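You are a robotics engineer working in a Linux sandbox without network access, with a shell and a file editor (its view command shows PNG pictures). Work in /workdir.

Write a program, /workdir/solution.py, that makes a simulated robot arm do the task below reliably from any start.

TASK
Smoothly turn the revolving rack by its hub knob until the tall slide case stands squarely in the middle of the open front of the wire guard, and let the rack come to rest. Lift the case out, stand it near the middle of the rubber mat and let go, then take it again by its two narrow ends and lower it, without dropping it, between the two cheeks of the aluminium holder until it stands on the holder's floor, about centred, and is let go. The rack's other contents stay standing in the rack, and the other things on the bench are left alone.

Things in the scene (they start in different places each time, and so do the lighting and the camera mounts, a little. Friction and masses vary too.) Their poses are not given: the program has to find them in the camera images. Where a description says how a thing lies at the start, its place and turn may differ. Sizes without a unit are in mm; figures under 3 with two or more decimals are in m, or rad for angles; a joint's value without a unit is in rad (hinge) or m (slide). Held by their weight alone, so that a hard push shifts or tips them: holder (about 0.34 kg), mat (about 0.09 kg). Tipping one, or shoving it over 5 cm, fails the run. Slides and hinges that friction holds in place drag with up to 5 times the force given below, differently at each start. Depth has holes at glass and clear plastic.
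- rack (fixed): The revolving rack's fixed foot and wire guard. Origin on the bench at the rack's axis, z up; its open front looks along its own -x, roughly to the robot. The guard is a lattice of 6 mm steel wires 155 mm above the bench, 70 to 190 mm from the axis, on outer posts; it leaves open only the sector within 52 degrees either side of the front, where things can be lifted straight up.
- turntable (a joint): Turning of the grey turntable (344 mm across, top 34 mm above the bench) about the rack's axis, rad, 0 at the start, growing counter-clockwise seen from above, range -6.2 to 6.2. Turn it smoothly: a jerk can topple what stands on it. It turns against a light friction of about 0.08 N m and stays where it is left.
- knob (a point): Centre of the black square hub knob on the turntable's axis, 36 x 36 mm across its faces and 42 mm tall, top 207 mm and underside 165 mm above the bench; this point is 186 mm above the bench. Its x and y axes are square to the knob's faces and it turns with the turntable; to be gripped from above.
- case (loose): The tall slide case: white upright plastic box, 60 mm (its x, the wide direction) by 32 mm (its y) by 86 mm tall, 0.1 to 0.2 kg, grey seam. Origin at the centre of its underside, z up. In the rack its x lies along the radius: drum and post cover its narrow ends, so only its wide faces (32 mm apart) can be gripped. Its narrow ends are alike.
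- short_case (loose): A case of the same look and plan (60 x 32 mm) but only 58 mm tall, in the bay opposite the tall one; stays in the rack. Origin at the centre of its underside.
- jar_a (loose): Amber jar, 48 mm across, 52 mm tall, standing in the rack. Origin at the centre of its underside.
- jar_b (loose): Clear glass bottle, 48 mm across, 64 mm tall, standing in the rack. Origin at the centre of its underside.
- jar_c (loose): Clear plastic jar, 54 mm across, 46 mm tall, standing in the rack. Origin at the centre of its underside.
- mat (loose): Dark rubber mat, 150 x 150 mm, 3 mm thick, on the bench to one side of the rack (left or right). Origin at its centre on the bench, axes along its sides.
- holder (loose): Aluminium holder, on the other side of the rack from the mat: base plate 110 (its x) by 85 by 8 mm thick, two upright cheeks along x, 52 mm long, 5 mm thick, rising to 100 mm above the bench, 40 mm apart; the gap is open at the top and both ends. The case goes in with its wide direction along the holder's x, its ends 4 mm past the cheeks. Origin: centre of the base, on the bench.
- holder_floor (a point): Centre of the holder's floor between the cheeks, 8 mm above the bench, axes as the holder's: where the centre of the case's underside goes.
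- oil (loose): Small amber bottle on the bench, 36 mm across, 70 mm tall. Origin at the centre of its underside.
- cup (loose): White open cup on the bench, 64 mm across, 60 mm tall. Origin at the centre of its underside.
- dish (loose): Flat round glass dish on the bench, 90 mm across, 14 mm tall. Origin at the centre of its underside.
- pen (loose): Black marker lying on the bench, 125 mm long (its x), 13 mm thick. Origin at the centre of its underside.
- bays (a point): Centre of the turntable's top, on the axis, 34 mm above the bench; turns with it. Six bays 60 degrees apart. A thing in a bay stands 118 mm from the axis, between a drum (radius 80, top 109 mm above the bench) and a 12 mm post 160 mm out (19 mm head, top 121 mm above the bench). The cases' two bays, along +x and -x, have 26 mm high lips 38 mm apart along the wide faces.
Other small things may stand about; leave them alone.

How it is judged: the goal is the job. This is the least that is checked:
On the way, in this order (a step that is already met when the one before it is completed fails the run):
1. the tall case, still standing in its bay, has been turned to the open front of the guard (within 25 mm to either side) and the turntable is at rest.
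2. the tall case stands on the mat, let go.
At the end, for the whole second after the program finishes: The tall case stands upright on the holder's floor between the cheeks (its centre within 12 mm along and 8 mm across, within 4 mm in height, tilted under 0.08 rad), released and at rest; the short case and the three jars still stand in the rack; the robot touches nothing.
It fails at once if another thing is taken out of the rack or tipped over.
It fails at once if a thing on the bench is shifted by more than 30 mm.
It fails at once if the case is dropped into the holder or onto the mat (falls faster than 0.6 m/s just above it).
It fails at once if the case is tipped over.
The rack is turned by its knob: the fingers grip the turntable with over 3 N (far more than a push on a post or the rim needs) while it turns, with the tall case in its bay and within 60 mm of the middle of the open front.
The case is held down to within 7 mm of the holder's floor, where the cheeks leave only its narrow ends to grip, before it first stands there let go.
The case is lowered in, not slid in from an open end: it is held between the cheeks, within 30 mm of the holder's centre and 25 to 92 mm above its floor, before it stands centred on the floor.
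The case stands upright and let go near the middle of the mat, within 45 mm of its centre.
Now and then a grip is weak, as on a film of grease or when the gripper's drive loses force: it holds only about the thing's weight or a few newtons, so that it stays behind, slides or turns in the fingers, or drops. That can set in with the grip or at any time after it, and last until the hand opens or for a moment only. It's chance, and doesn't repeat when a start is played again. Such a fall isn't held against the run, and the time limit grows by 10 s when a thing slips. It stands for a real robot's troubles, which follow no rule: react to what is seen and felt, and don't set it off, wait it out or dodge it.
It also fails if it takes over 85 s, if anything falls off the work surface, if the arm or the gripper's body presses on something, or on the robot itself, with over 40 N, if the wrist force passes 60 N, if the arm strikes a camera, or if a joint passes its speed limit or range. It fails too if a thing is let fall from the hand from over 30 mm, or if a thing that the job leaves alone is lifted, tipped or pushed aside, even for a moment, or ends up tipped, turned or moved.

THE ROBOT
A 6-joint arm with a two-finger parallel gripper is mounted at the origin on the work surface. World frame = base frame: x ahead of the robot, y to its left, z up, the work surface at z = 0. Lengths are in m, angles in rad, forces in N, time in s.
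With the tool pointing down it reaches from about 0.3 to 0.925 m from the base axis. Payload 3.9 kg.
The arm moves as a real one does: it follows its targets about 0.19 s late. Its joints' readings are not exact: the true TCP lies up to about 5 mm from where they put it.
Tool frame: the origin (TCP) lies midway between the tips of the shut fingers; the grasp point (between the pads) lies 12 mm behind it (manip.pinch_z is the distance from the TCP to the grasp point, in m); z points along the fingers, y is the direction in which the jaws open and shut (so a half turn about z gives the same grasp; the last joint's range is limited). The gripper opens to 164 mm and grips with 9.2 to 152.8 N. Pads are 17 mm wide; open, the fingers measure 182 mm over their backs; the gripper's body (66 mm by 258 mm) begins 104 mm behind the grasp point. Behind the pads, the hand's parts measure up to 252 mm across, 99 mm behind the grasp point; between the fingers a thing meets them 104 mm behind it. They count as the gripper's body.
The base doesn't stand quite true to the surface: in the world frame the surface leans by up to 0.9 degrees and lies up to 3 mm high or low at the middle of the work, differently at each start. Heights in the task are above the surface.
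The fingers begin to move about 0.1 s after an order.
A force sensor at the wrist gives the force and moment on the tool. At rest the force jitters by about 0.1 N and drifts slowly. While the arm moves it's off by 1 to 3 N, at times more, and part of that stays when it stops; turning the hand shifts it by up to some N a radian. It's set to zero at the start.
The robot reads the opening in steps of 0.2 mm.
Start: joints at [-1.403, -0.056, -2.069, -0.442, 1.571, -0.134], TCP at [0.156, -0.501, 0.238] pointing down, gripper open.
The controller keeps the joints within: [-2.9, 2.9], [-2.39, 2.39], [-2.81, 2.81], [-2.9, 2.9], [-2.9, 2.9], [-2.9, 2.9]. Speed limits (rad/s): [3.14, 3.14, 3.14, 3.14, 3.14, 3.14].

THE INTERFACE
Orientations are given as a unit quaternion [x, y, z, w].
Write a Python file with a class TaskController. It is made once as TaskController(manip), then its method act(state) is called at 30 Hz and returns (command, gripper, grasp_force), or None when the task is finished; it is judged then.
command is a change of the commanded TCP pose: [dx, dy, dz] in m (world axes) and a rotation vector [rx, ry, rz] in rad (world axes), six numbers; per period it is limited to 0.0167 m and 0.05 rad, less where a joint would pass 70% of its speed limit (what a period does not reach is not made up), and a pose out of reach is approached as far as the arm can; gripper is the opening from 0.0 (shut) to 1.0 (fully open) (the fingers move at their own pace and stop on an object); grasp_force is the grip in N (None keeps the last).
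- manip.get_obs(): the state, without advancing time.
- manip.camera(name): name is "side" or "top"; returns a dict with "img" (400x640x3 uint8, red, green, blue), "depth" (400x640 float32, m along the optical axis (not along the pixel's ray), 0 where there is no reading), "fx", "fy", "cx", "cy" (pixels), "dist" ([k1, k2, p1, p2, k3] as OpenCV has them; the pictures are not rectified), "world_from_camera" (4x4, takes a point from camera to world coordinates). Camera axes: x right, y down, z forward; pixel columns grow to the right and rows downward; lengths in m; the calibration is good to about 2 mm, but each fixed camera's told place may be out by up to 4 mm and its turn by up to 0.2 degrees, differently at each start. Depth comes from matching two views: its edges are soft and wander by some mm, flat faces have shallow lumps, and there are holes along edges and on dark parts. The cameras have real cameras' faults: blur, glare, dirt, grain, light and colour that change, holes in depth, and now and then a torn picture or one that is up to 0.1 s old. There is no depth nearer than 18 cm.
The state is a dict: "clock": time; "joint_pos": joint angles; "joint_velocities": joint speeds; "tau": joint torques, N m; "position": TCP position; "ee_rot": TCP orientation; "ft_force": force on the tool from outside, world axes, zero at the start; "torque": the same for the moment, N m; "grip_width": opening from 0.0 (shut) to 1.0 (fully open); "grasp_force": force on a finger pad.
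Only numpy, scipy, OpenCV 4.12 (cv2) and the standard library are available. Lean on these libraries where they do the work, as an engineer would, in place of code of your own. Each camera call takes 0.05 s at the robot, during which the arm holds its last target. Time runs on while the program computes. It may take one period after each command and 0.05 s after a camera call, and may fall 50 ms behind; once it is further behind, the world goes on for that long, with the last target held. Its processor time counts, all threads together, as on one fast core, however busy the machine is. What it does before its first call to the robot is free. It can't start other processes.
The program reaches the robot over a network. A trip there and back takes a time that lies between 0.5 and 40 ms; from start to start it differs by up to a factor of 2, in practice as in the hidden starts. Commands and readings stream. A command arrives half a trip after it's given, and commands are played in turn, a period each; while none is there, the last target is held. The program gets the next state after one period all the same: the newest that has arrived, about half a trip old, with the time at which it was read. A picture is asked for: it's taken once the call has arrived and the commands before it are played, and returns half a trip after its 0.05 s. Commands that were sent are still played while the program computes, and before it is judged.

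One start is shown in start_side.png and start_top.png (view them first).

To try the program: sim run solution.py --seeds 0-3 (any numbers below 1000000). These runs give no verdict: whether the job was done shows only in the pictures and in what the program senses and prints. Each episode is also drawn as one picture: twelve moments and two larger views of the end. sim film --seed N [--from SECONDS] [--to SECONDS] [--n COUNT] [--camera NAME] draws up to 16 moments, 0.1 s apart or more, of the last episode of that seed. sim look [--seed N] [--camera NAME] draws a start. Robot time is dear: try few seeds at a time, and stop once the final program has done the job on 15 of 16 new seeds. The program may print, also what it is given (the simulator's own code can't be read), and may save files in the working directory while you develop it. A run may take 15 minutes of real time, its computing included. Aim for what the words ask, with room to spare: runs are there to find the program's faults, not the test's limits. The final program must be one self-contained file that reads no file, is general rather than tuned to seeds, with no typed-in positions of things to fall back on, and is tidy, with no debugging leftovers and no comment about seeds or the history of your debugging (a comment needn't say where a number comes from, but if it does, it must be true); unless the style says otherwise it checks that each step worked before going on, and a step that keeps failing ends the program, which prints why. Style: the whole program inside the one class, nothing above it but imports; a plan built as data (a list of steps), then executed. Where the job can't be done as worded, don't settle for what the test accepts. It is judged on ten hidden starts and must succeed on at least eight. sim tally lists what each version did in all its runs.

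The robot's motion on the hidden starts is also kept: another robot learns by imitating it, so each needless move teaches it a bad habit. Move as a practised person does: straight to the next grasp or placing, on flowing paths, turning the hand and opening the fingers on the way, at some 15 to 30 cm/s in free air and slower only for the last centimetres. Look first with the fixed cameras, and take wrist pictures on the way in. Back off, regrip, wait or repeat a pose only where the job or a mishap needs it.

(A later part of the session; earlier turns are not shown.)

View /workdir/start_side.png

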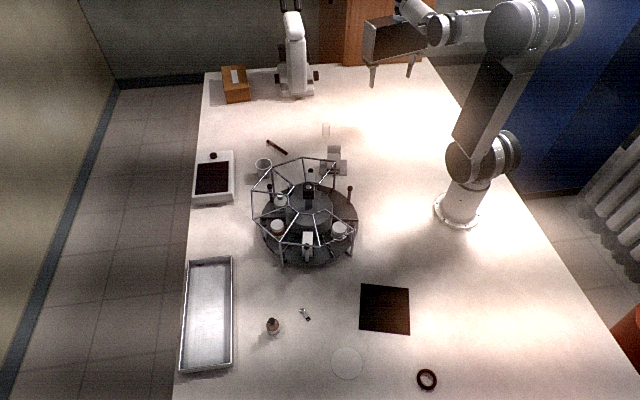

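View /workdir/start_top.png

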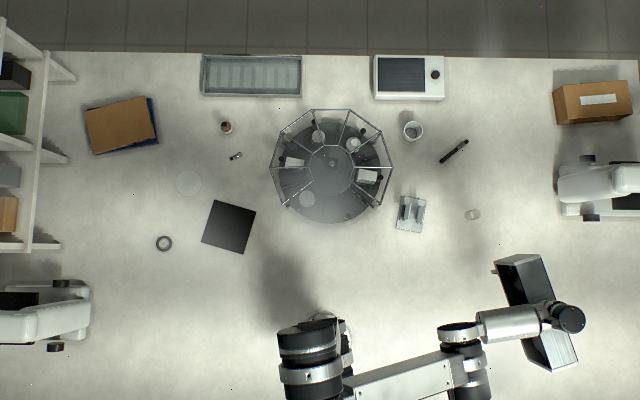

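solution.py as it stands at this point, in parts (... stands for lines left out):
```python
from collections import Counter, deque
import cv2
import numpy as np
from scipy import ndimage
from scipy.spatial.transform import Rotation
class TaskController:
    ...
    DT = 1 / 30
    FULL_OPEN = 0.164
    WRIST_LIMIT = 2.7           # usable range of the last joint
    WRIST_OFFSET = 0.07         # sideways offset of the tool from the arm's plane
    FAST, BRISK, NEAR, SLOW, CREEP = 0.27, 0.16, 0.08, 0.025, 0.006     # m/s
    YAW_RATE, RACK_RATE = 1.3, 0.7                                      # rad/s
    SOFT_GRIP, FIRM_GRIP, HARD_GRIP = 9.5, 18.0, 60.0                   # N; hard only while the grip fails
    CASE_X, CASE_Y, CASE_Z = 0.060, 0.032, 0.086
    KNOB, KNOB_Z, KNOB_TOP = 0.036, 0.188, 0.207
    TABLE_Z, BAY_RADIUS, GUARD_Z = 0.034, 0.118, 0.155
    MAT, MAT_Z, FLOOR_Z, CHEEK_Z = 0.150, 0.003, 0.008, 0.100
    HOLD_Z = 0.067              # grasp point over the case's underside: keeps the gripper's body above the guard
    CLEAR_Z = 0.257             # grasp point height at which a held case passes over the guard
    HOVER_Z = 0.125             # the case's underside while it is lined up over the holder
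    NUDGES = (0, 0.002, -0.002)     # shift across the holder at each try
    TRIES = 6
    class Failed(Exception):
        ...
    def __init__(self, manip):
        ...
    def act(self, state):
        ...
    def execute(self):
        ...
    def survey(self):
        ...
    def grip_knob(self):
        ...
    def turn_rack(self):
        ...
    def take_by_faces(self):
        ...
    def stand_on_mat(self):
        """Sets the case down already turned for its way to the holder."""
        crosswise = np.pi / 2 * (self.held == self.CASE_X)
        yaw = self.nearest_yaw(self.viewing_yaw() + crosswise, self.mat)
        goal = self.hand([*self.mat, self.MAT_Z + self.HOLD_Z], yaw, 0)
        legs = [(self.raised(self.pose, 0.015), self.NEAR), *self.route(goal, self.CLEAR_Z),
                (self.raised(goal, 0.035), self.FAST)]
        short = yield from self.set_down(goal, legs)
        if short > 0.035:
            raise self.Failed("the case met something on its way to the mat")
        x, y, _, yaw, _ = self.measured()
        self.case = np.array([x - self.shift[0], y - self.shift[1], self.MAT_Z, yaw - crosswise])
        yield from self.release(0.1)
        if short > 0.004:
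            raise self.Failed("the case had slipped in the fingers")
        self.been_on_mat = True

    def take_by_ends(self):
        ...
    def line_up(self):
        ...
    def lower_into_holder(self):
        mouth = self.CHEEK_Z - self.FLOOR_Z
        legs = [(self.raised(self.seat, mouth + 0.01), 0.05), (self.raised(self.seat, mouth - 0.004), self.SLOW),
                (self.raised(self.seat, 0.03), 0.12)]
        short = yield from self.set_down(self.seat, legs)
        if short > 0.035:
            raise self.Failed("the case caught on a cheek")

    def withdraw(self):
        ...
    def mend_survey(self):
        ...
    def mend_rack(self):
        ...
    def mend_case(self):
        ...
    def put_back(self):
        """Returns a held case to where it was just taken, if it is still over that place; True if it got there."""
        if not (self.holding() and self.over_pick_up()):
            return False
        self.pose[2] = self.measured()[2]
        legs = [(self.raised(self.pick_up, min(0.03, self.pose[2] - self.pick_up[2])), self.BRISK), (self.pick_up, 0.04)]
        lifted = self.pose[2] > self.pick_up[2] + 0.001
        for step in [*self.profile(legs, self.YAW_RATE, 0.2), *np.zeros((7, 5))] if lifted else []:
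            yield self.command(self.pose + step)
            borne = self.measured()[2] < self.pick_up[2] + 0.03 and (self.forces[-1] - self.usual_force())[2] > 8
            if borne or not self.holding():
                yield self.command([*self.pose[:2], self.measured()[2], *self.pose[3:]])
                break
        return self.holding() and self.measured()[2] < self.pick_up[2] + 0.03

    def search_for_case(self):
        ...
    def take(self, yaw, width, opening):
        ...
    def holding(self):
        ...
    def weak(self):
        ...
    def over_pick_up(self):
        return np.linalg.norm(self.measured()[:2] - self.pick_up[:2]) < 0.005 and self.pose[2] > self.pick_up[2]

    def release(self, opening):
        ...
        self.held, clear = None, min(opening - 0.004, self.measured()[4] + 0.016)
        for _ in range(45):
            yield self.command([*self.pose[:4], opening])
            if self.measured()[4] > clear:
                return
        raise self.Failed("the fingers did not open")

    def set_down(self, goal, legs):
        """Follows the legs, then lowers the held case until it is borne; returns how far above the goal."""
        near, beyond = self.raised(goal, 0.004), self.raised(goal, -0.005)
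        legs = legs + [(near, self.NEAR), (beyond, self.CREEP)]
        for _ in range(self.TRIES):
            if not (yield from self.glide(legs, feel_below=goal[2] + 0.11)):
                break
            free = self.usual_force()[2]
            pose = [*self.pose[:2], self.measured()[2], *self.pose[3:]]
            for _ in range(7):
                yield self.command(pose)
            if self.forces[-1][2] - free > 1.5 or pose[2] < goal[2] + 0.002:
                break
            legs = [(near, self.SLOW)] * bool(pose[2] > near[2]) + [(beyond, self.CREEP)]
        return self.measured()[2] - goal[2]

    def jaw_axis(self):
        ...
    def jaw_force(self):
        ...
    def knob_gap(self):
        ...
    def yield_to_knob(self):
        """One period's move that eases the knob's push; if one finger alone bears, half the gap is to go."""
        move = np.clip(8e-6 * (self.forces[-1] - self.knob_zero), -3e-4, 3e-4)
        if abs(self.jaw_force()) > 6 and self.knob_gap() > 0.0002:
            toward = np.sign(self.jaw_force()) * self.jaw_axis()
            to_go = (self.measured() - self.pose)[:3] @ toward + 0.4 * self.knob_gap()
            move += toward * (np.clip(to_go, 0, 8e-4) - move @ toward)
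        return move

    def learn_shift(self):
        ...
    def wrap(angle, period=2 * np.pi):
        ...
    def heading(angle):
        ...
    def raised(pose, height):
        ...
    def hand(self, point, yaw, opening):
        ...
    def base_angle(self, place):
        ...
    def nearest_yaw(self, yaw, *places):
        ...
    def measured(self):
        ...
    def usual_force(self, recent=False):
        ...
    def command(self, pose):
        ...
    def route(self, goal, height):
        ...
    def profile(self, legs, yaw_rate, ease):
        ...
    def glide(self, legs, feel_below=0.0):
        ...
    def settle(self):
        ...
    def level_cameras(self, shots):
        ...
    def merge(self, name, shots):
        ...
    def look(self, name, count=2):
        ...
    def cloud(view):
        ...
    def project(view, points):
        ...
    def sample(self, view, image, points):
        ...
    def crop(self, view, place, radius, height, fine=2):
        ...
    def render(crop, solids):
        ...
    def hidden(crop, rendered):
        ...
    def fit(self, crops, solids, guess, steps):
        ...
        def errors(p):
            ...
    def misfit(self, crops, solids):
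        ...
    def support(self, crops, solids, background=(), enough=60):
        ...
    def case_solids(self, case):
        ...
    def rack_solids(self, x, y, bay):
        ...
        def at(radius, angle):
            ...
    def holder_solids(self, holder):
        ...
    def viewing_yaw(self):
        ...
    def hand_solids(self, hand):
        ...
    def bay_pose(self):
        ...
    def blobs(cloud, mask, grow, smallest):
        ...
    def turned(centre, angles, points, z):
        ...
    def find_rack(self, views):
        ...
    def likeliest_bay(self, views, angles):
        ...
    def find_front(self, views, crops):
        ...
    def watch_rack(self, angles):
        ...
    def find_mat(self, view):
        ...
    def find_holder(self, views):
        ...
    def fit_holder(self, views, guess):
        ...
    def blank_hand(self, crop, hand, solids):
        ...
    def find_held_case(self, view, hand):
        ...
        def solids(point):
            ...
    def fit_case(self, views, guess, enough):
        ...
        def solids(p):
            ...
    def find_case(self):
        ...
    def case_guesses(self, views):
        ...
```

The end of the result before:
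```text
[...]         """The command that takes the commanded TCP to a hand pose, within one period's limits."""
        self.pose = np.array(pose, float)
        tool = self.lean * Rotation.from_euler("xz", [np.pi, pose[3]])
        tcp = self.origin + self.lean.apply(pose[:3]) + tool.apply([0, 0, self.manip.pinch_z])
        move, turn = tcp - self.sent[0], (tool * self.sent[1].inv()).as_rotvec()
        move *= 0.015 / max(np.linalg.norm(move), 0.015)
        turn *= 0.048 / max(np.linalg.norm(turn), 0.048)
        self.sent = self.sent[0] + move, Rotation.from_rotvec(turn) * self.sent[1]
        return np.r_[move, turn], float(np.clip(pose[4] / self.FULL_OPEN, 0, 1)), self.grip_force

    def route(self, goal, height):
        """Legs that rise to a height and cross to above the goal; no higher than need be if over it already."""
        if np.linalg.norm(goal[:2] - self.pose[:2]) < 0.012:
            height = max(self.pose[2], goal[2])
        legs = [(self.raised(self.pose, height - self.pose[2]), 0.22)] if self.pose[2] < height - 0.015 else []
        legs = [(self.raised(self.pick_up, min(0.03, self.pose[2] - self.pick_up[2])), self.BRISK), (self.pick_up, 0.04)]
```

```bash
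cd /workdir; python3 - <<'E'
s=open('solution.py').read()
def R(a,b):
    global s
    assert s.count(a)==1,a
    s=s.replace(a,b)
R('''        """Returns a held case to where it was just taken, if it is still over that place; True if it got there."""
        if not (self.holding() and self.over_pick_up()):
            return False
        self.pose[2] = self.measured()[2]
        legs = [(self.raised(self.pick_up, min(0.03, self.pose[2] - self.pick_up[2])), self.BRISK), (self.pick_up, 0.04)]
        lifted = self.pose[2] > self.pick_up[2] + 0.001
        for step in [*self.profile(legs, self.YAW_RATE, 0.2), *np.zeros((7, 5))] if lifted else []:
''','''        """Returns a weakly held case to where it was just taken, if still over that place; True if it got there."""
        if not (self.holding() and self.weak() and self.over_pick_up()):
            return False
        self.pose[2] = self.measured()[2]
        lifted = self.pose[2] - self.pick_up[2]
        if lifted < 0.001:
            return True
        legs = [(self.raised(self.pick_up, min(0.03, lifted)), self.BRISK), (self.pick_up, 0.04)]
        for step in [*self.profile(legs, self.YAW_RATE, 0.2), *np.zeros((7, 5))]:
''')
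R('''        return np.linalg.norm(self.measured()[:2] - self.pick_up[:2]) < 0.005 and self.pose[2] > self.pick_up[2]
''','''        moved = self.measured() - self.pick_up
        return np.linalg.norm(moved[:2]) < 0.005 and abs(moved[3]) < 0.02 and self.pose[2] > self.pick_up[2]
''')
R('''    def set_down(self, goal, legs):
        """Follows the legs, then lowers the held case until it is borne; returns how far above the goal."""''','''    def set_down(self, goal, legs, feel_from):
        """Follows the legs and lowers the held case until it is borne; returns how far above the goal that was."""''')
R("goal[2] + 0.11)","goal[2] + feel_from)")
R("self.set_down(goal, legs)","self.set_down(goal, legs, feel_from=0.05)")
R("self.set_down(self.seat, legs)","self.set_down(self.seat, legs, feel_from=mouth + 0.018)")
R("if one finger alone bears, half the gap is to go.","while one finger alone bears, it makes for the middle.")
open('solution.py','w').write(s)
E
awk 'length>120' solution.py; sim run solution.py --seeds 100-107 --film
```

```text
seed 100: ran (28.39 s, 0.3 s of it while the program computed)
  peaks (forces smoothed over 0.04 s; joint_speed as a share of its limit): {'wrist_N': 22.86, 'joint_speed': 0.4}
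  printed:
    Done: the case stands in the holder.
seed 101: ran (27.41 s, 0.39 s of it while the program computed)
  peaks (forces smoothed over 0.04 s; joint_speed as a share of its limit): {'wrist_N': 21.13, 'joint_speed': 0.41}
  printed:
    Done: the case stands in the holder.
seed 102: ran (28.11 s, 0.4 s of it while the program computed)
  peaks (forces smoothed over 0.04 s; joint_speed as a share of its limit): {'wrist_N': 15.12, 'joint_speed': 0.4}
  printed:
    Done: the case stands in the holder.
seed 103: ran (31.64 s, 0.36 s of it while the program computed)
  peaks (forces smoothed over 0.04 s; joint_speed as a share of its limit): {'wrist_N': 16.23, 'joint_speed': 0.4}
  printed:
    'line it up over the holder' failed at 17.8 s: the grip weakened on lifting
    Done: the case stands in the holder.
seed 104: ran (28.67 s, 0.26 s of it while the program computed)
  peaks (forces smoothed over 0.04 s; joint_speed as a share of its limit): {'wrist_N': 21.04, 'joint_speed': 0.4}
  printed:
    Done: the case stands in the holder.
seed 105: ran (28.63 s, 0.34 s of it while the program computed)
  peaks (forces smoothed over 0.04 s; joint_speed as a share of its limit): {'wrist_N': 21.01, 'joint_speed': 0.4}
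  printed:
    Done: the case stands in the holder.
seed 106: ran (27.81 s, 0.33 s of it while the program computed)
  peaks (forces smoothed over 0.04 s; joint_speed as a share of its limit): {'wrist_N': 21.64, 'joint_speed': 0.4}
  printed:
    Done: the case stands in the holder.
seed 107: ran (27.24 s, 0.37 s of it while the program computed)
  peaks (forces smoothed over 0.04 s; joint_speed as a share of its limit): {'wrist_N': 27.79, 'joint_speed': 0.41}
  printed:
    Done: the case stands in the holder.
seed 100 drawn, picture: /workdir/pics/film_49_100.png
seed 101 drawn, picture: /workdir/pics/film_49_101.png
seed 102 drawn, picture: /workdir/pics/film_49_102.png
seed 103 drawn, picture: /workdir/pics/film_49_103.png
seed 104 drawn, picture: /workdir/pics/film_49_104.png
seed 105 drawn, picture: /workdir/pics/film_49_105.png
seed 106 drawn, picture: /workdir/pics/film_49_106.png
seed 107 drawn, picture: /workdir/pics/film_49_107.png
8 run
```

```bash
cd /workdir; sim run solution.py --seeds 108-115 --film | grep -v drawn; python3 - <<'E'
import cv2,glob,numpy as np
for name,rg in(('a',range(100,108)),('b',range(108,116))):
    T=[]
    for s in rg:
        im=cv2.imread(glob.glob('pics/film_*_%d.png'%s)[0])
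        t=np.hstack([im[800:1030,160:480],im[800:1030,780:1080]]); t=cv2.resize(t,None,fx=1.5,fy=1.5,interpolation=cv2.INTER_CUBIC)
        cv2.putText(t,str(s),(5,25),0,.8,(0,255,255),2); T.append(t)
    cv2.imwrite('dev/%s.png'%name,np.vstack([np.hstack(T[i:i+2]) for i in range(0,8,2)]))
E
```

View /workdir/dev/a.png

View /workdir/dev/b.png

```text
seed 108: ran (29.25 s, 0.34 s of it while the program computed)
  peaks (forces smoothed over 0.04 s; joint_speed as a share of its limit): {'wrist_N': 22.65, 'joint_speed': 0.41}
  printed:
    Done: the case stands in the holder.
seed 109: ran (28.52 s, 0.37 s of it while the program computed)
  peaks (forces smoothed over 0.04 s; joint_speed as a share of its limit): {'wrist_N': 21.56, 'joint_speed': 0.4}
  printed:
    Done: the case stands in the holder.
seed 110: ran (29.03 s, 0.36 s of it while the program computed)
  peaks (forces smoothed over 0.04 s; joint_speed as a share of its limit): {'wrist_N': 21.74, 'joint_speed': 0.4}
  printed:
    Done: the case stands in the holder.
seed 111: ran (33.12 s, 0.41 s of it while the program computed)
  peaks (forces smoothed over 0.04 s; joint_speed as a share of its limit): {'wrist_N': 24.8, 'joint_speed': 0.56}
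  printed:
    'stand it on the mat' failed at 14.4 s: the case had slipped in the fingers
    'line it up over the holder' failed at 21.4 s: the grip weakened on lifting
    Done: the case stands in the holder.
seed 112: ran (29.02 s, 0.33 s of it while the program computed)
  peaks (forces smoothed over 0.04 s; joint_speed as a share of its limit): {'wrist_N': 23.3, 'joint_speed': 0.4}
  printed:
    Done: the case stands in the holder.
seed 113: ran (32.27 s, 0.33 s of it while the program computed)
  peaks (forces smoothed over 0.04 s; joint_speed as a share of its limit): {'wrist_N': 25.65, 'joint_speed': 0.4}
  printed:
    'stand it on the mat' failed at 11.9 s: the grip weakened on lifting
    'stand it on the mat' failed at 13.9 s: the grip weakened on lifting
    Done: the case stands in the holder.
seed 114: ran (27.87 s, 0.33 s of it while the program computed)
  peaks (forces smoothed over 0.04 s; joint_speed as a share of its limit): {'wrist_N': 21.63, 'joint_speed': 0.4}
  printed:
    Done: the case stands in the holder.
seed 115: ran (28.33 s, 0.36 s of it while the program computed)
  peaks (forces smoothed over 0.04 s; joint_speed as a share of its limit): {'wrist_N': 21.14, 'joint_speed': 0.4}
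  printed:
    Done: the case stands in the holder.
8 run
```

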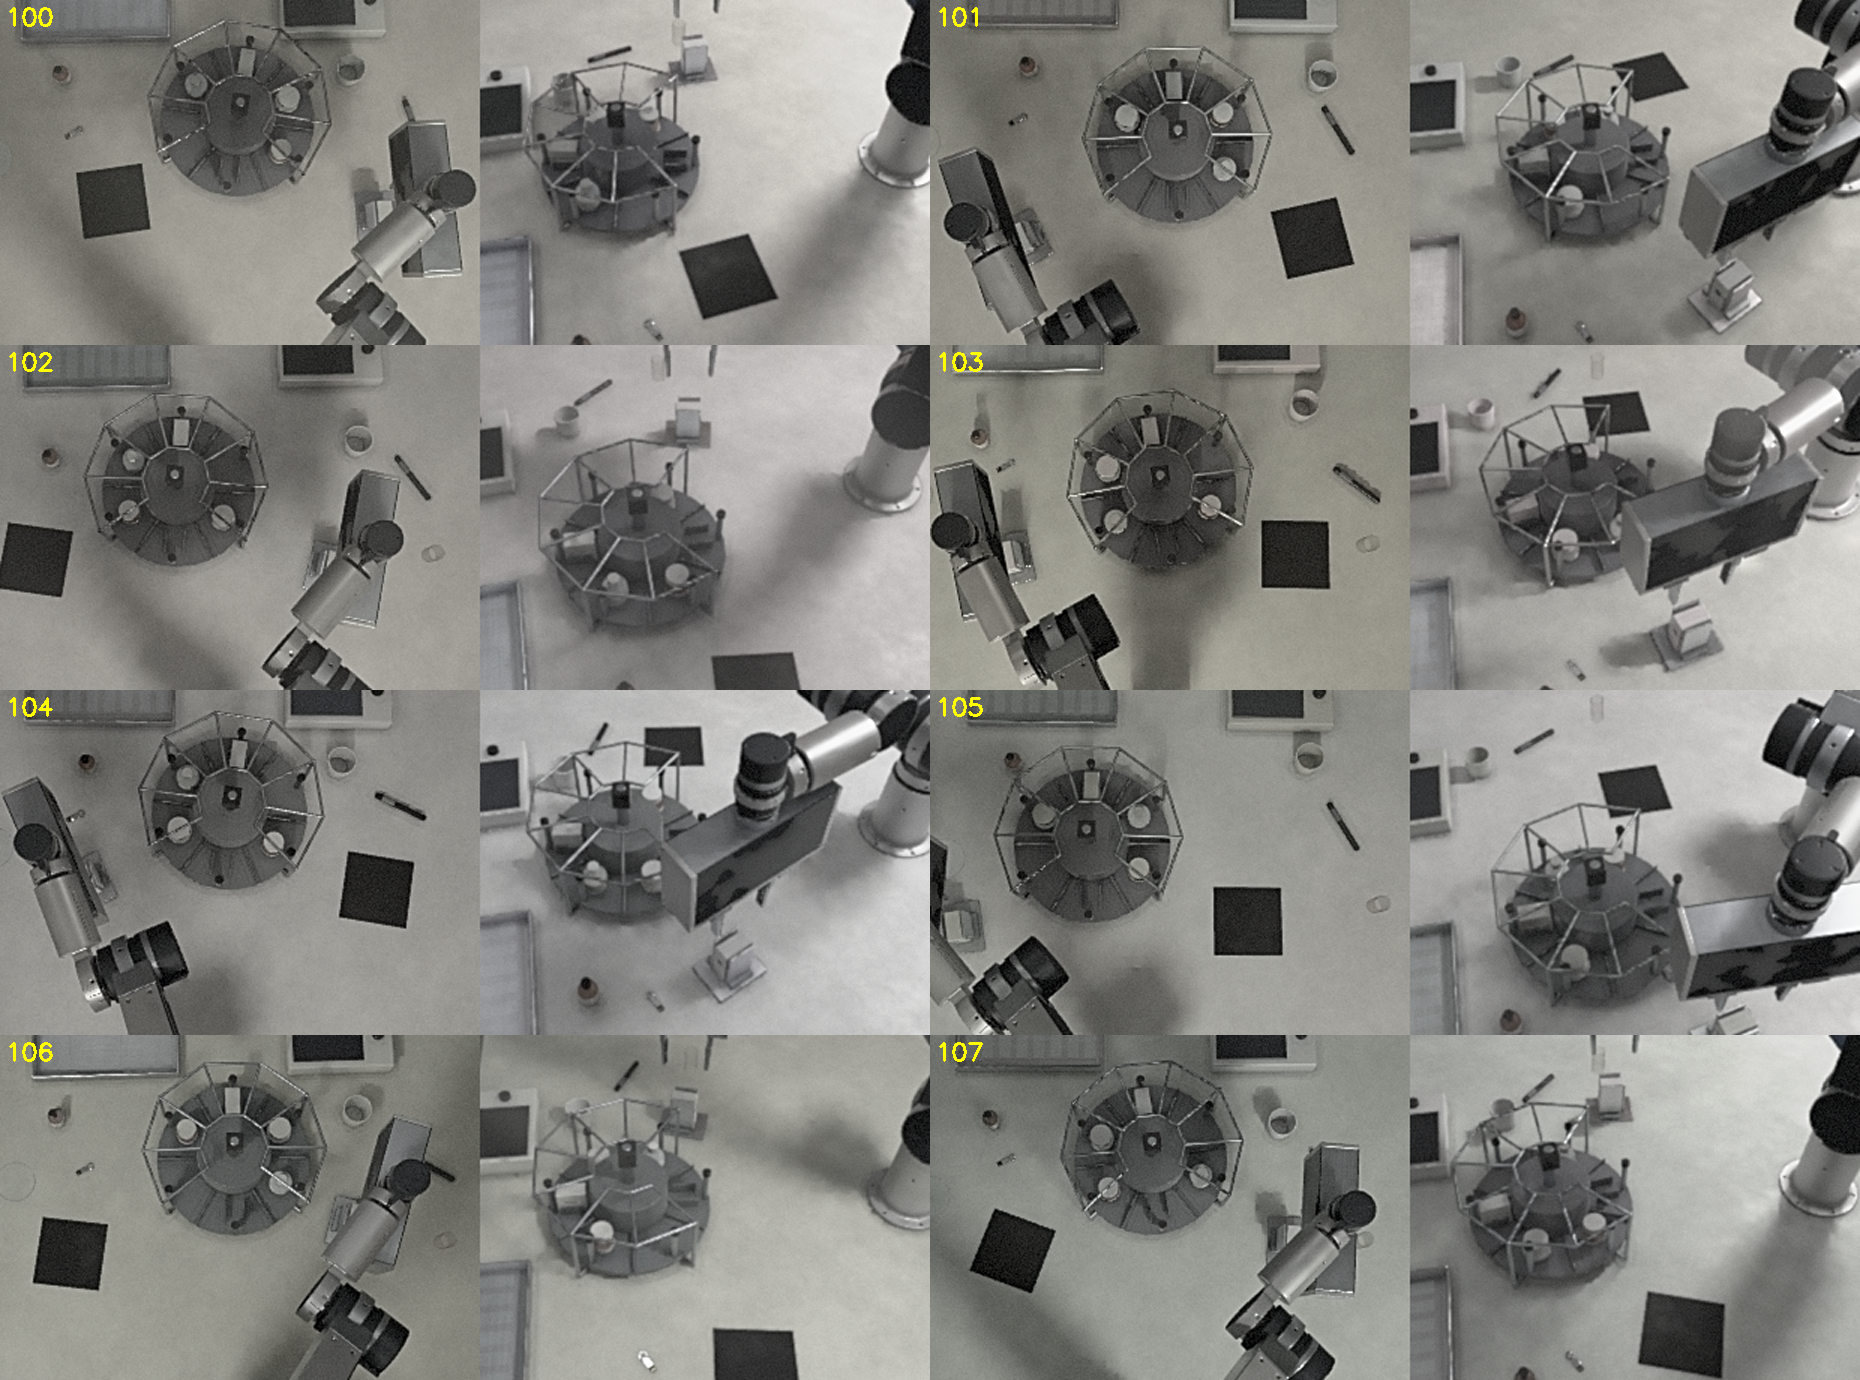

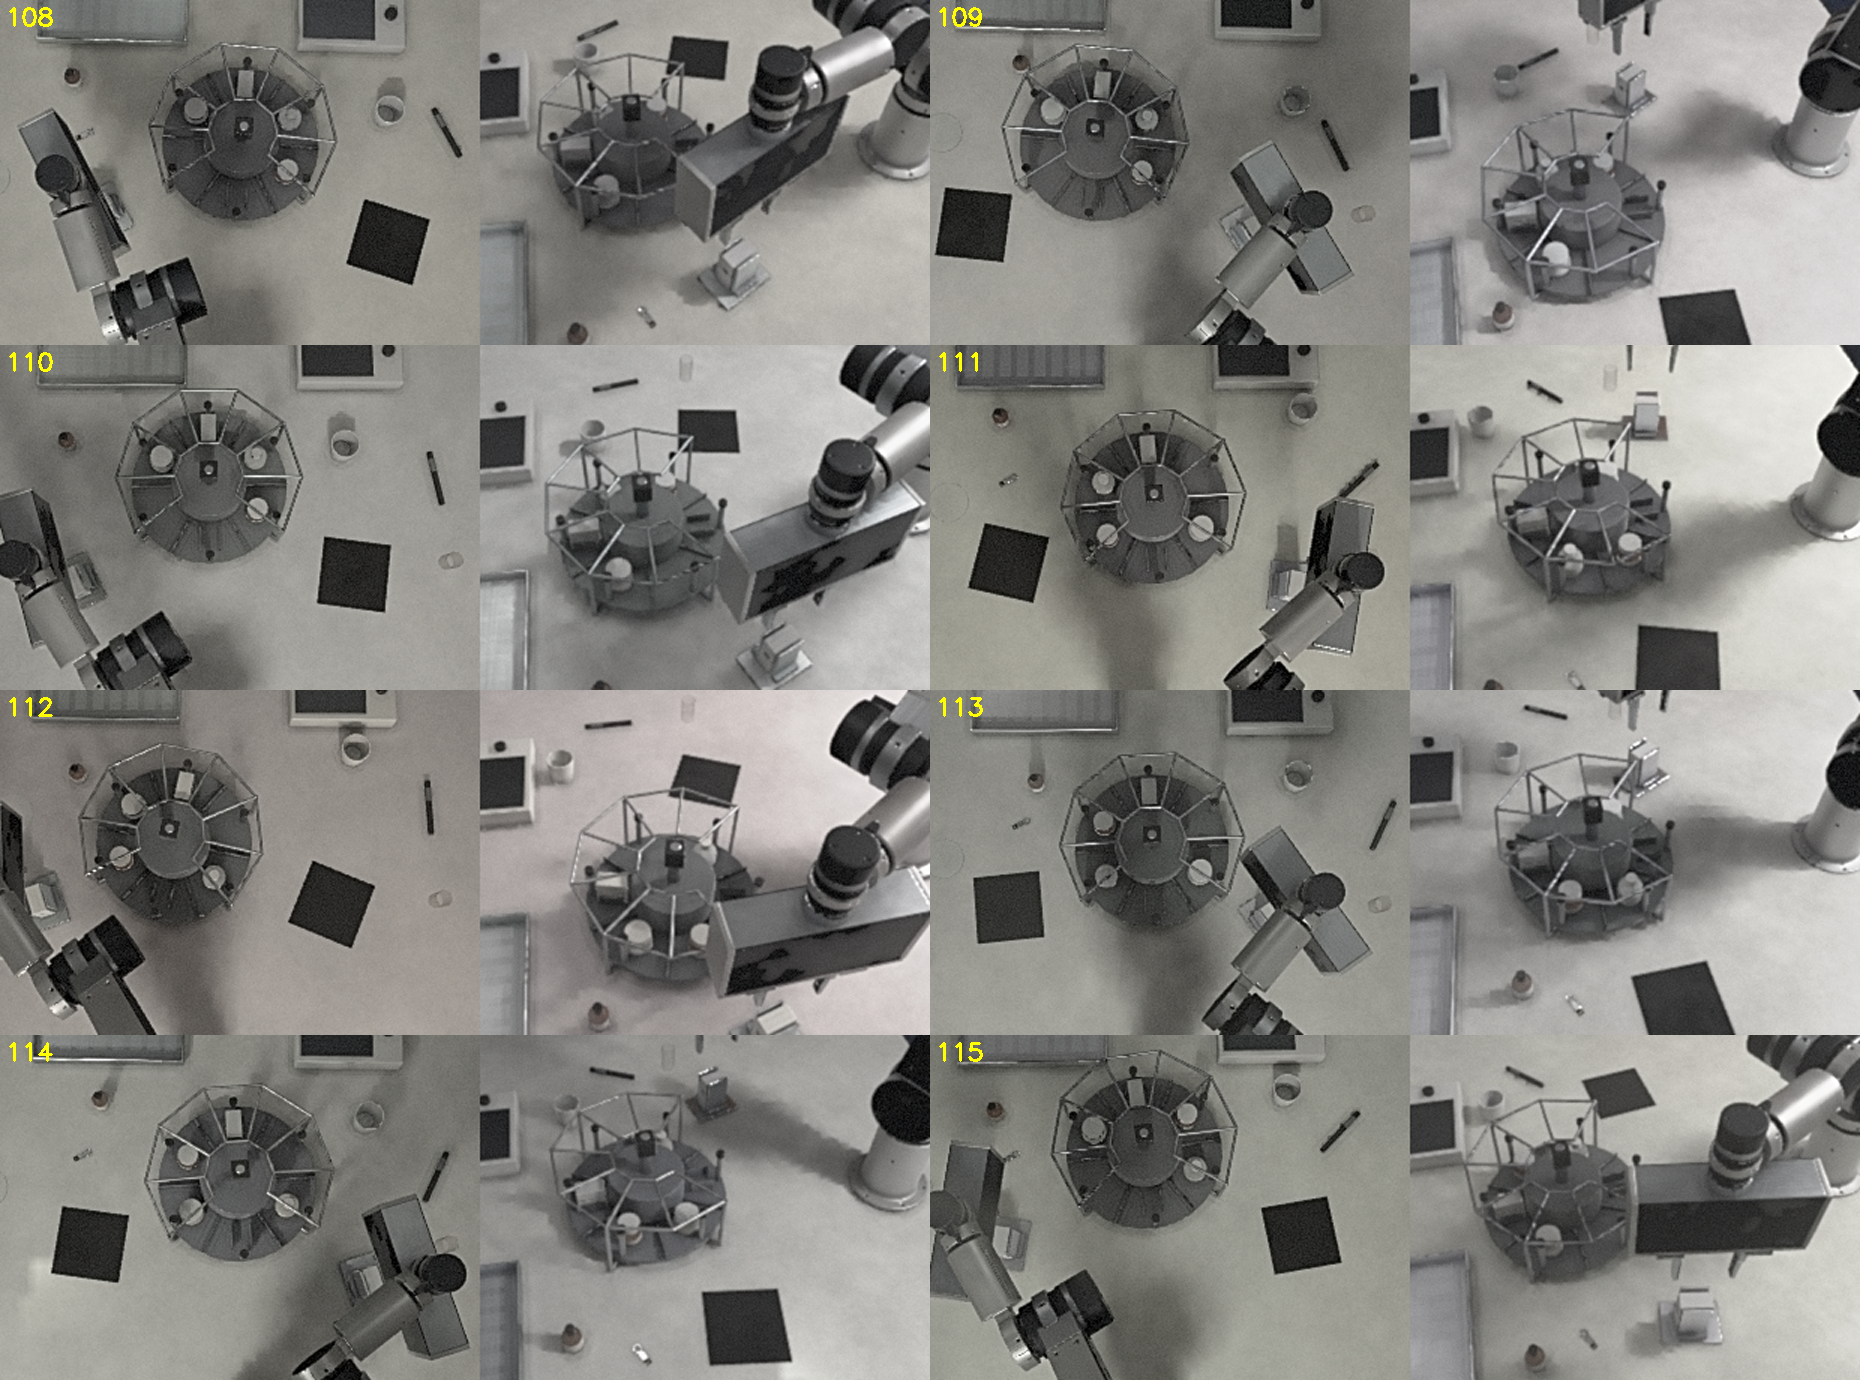

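```bash
cd /workdir; sim film --seed 111 --from 11 --to 23 --n 16 | tee /tmp/f; cp $(awk '{print $2}' /tmp/f) dev/o.png; sim tally; rm -rf data __pycache__
```

View /workdir/dev/o.png

```text
picture: /workdir/pics/part_2_111.png
version 1, dev/probe.py: 6 runs, on seeds 0-5; peak wrist force 0 N, highest fall 0 mm, largest shift of a thing to be left alone 0 mm
version 2, dev/run.py: 1 runs, on seeds 0; peak wrist force 15 N, highest fall 0 mm, largest shift of a thing to be left alone 0 mm
version 3, dev/run.py: 6 runs, on seeds 1-6; peak wrist force 60 N, highest fall 0 mm, largest shift of a thing to be left alone 0 mm
version 4, dev/run.py: 8 runs, on seeds 1,6-12; peak wrist force 26 N, highest fall 0 mm, largest shift of a thing to be left alone 0 mm
version 5, dev/run.py: 12 runs, on seeds 9,13-23; peak wrist force 33 N, highest fall 24 mm, largest shift of a thing to be left alone 0 mm
version 6, dev/run.py: 2 runs, on seeds 9,22; peak wrist force 25 N, highest fall 0 mm, largest shift of a thing to be left alone 0 mm
version 7, dev/run.py: 1 runs, on seeds 13; peak wrist force 10 N, highest fall 3 mm, largest shift of a thing to be left alone 0 mm
version 8, dev/run.py: 2 runs, on seeds 16-17; peak wrist force 24 N, highest fall 106 mm, largest shift of a thing to be left alone 0 mm
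version 9, dev/run.py: 3 runs, on seeds 1,12,19; peak wrist force 31 N, highest fall 0 mm, largest shift of a thing to be left alone 0 mm
version 10, solution.py as it stands: 16 runs, on seeds 100-115; peak wrist force 28 N, highest fall 0 mm, largest shift of a thing to be left alone 0 mm
```

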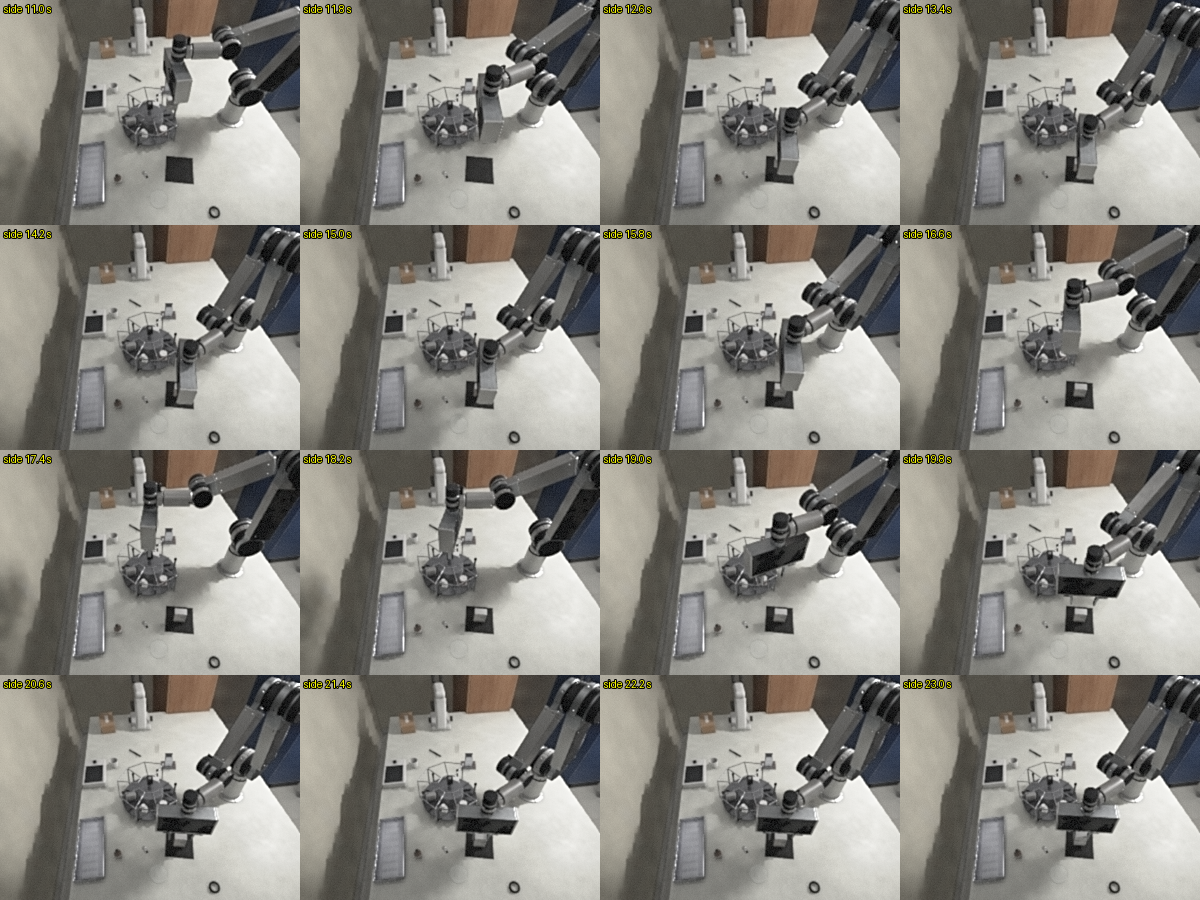

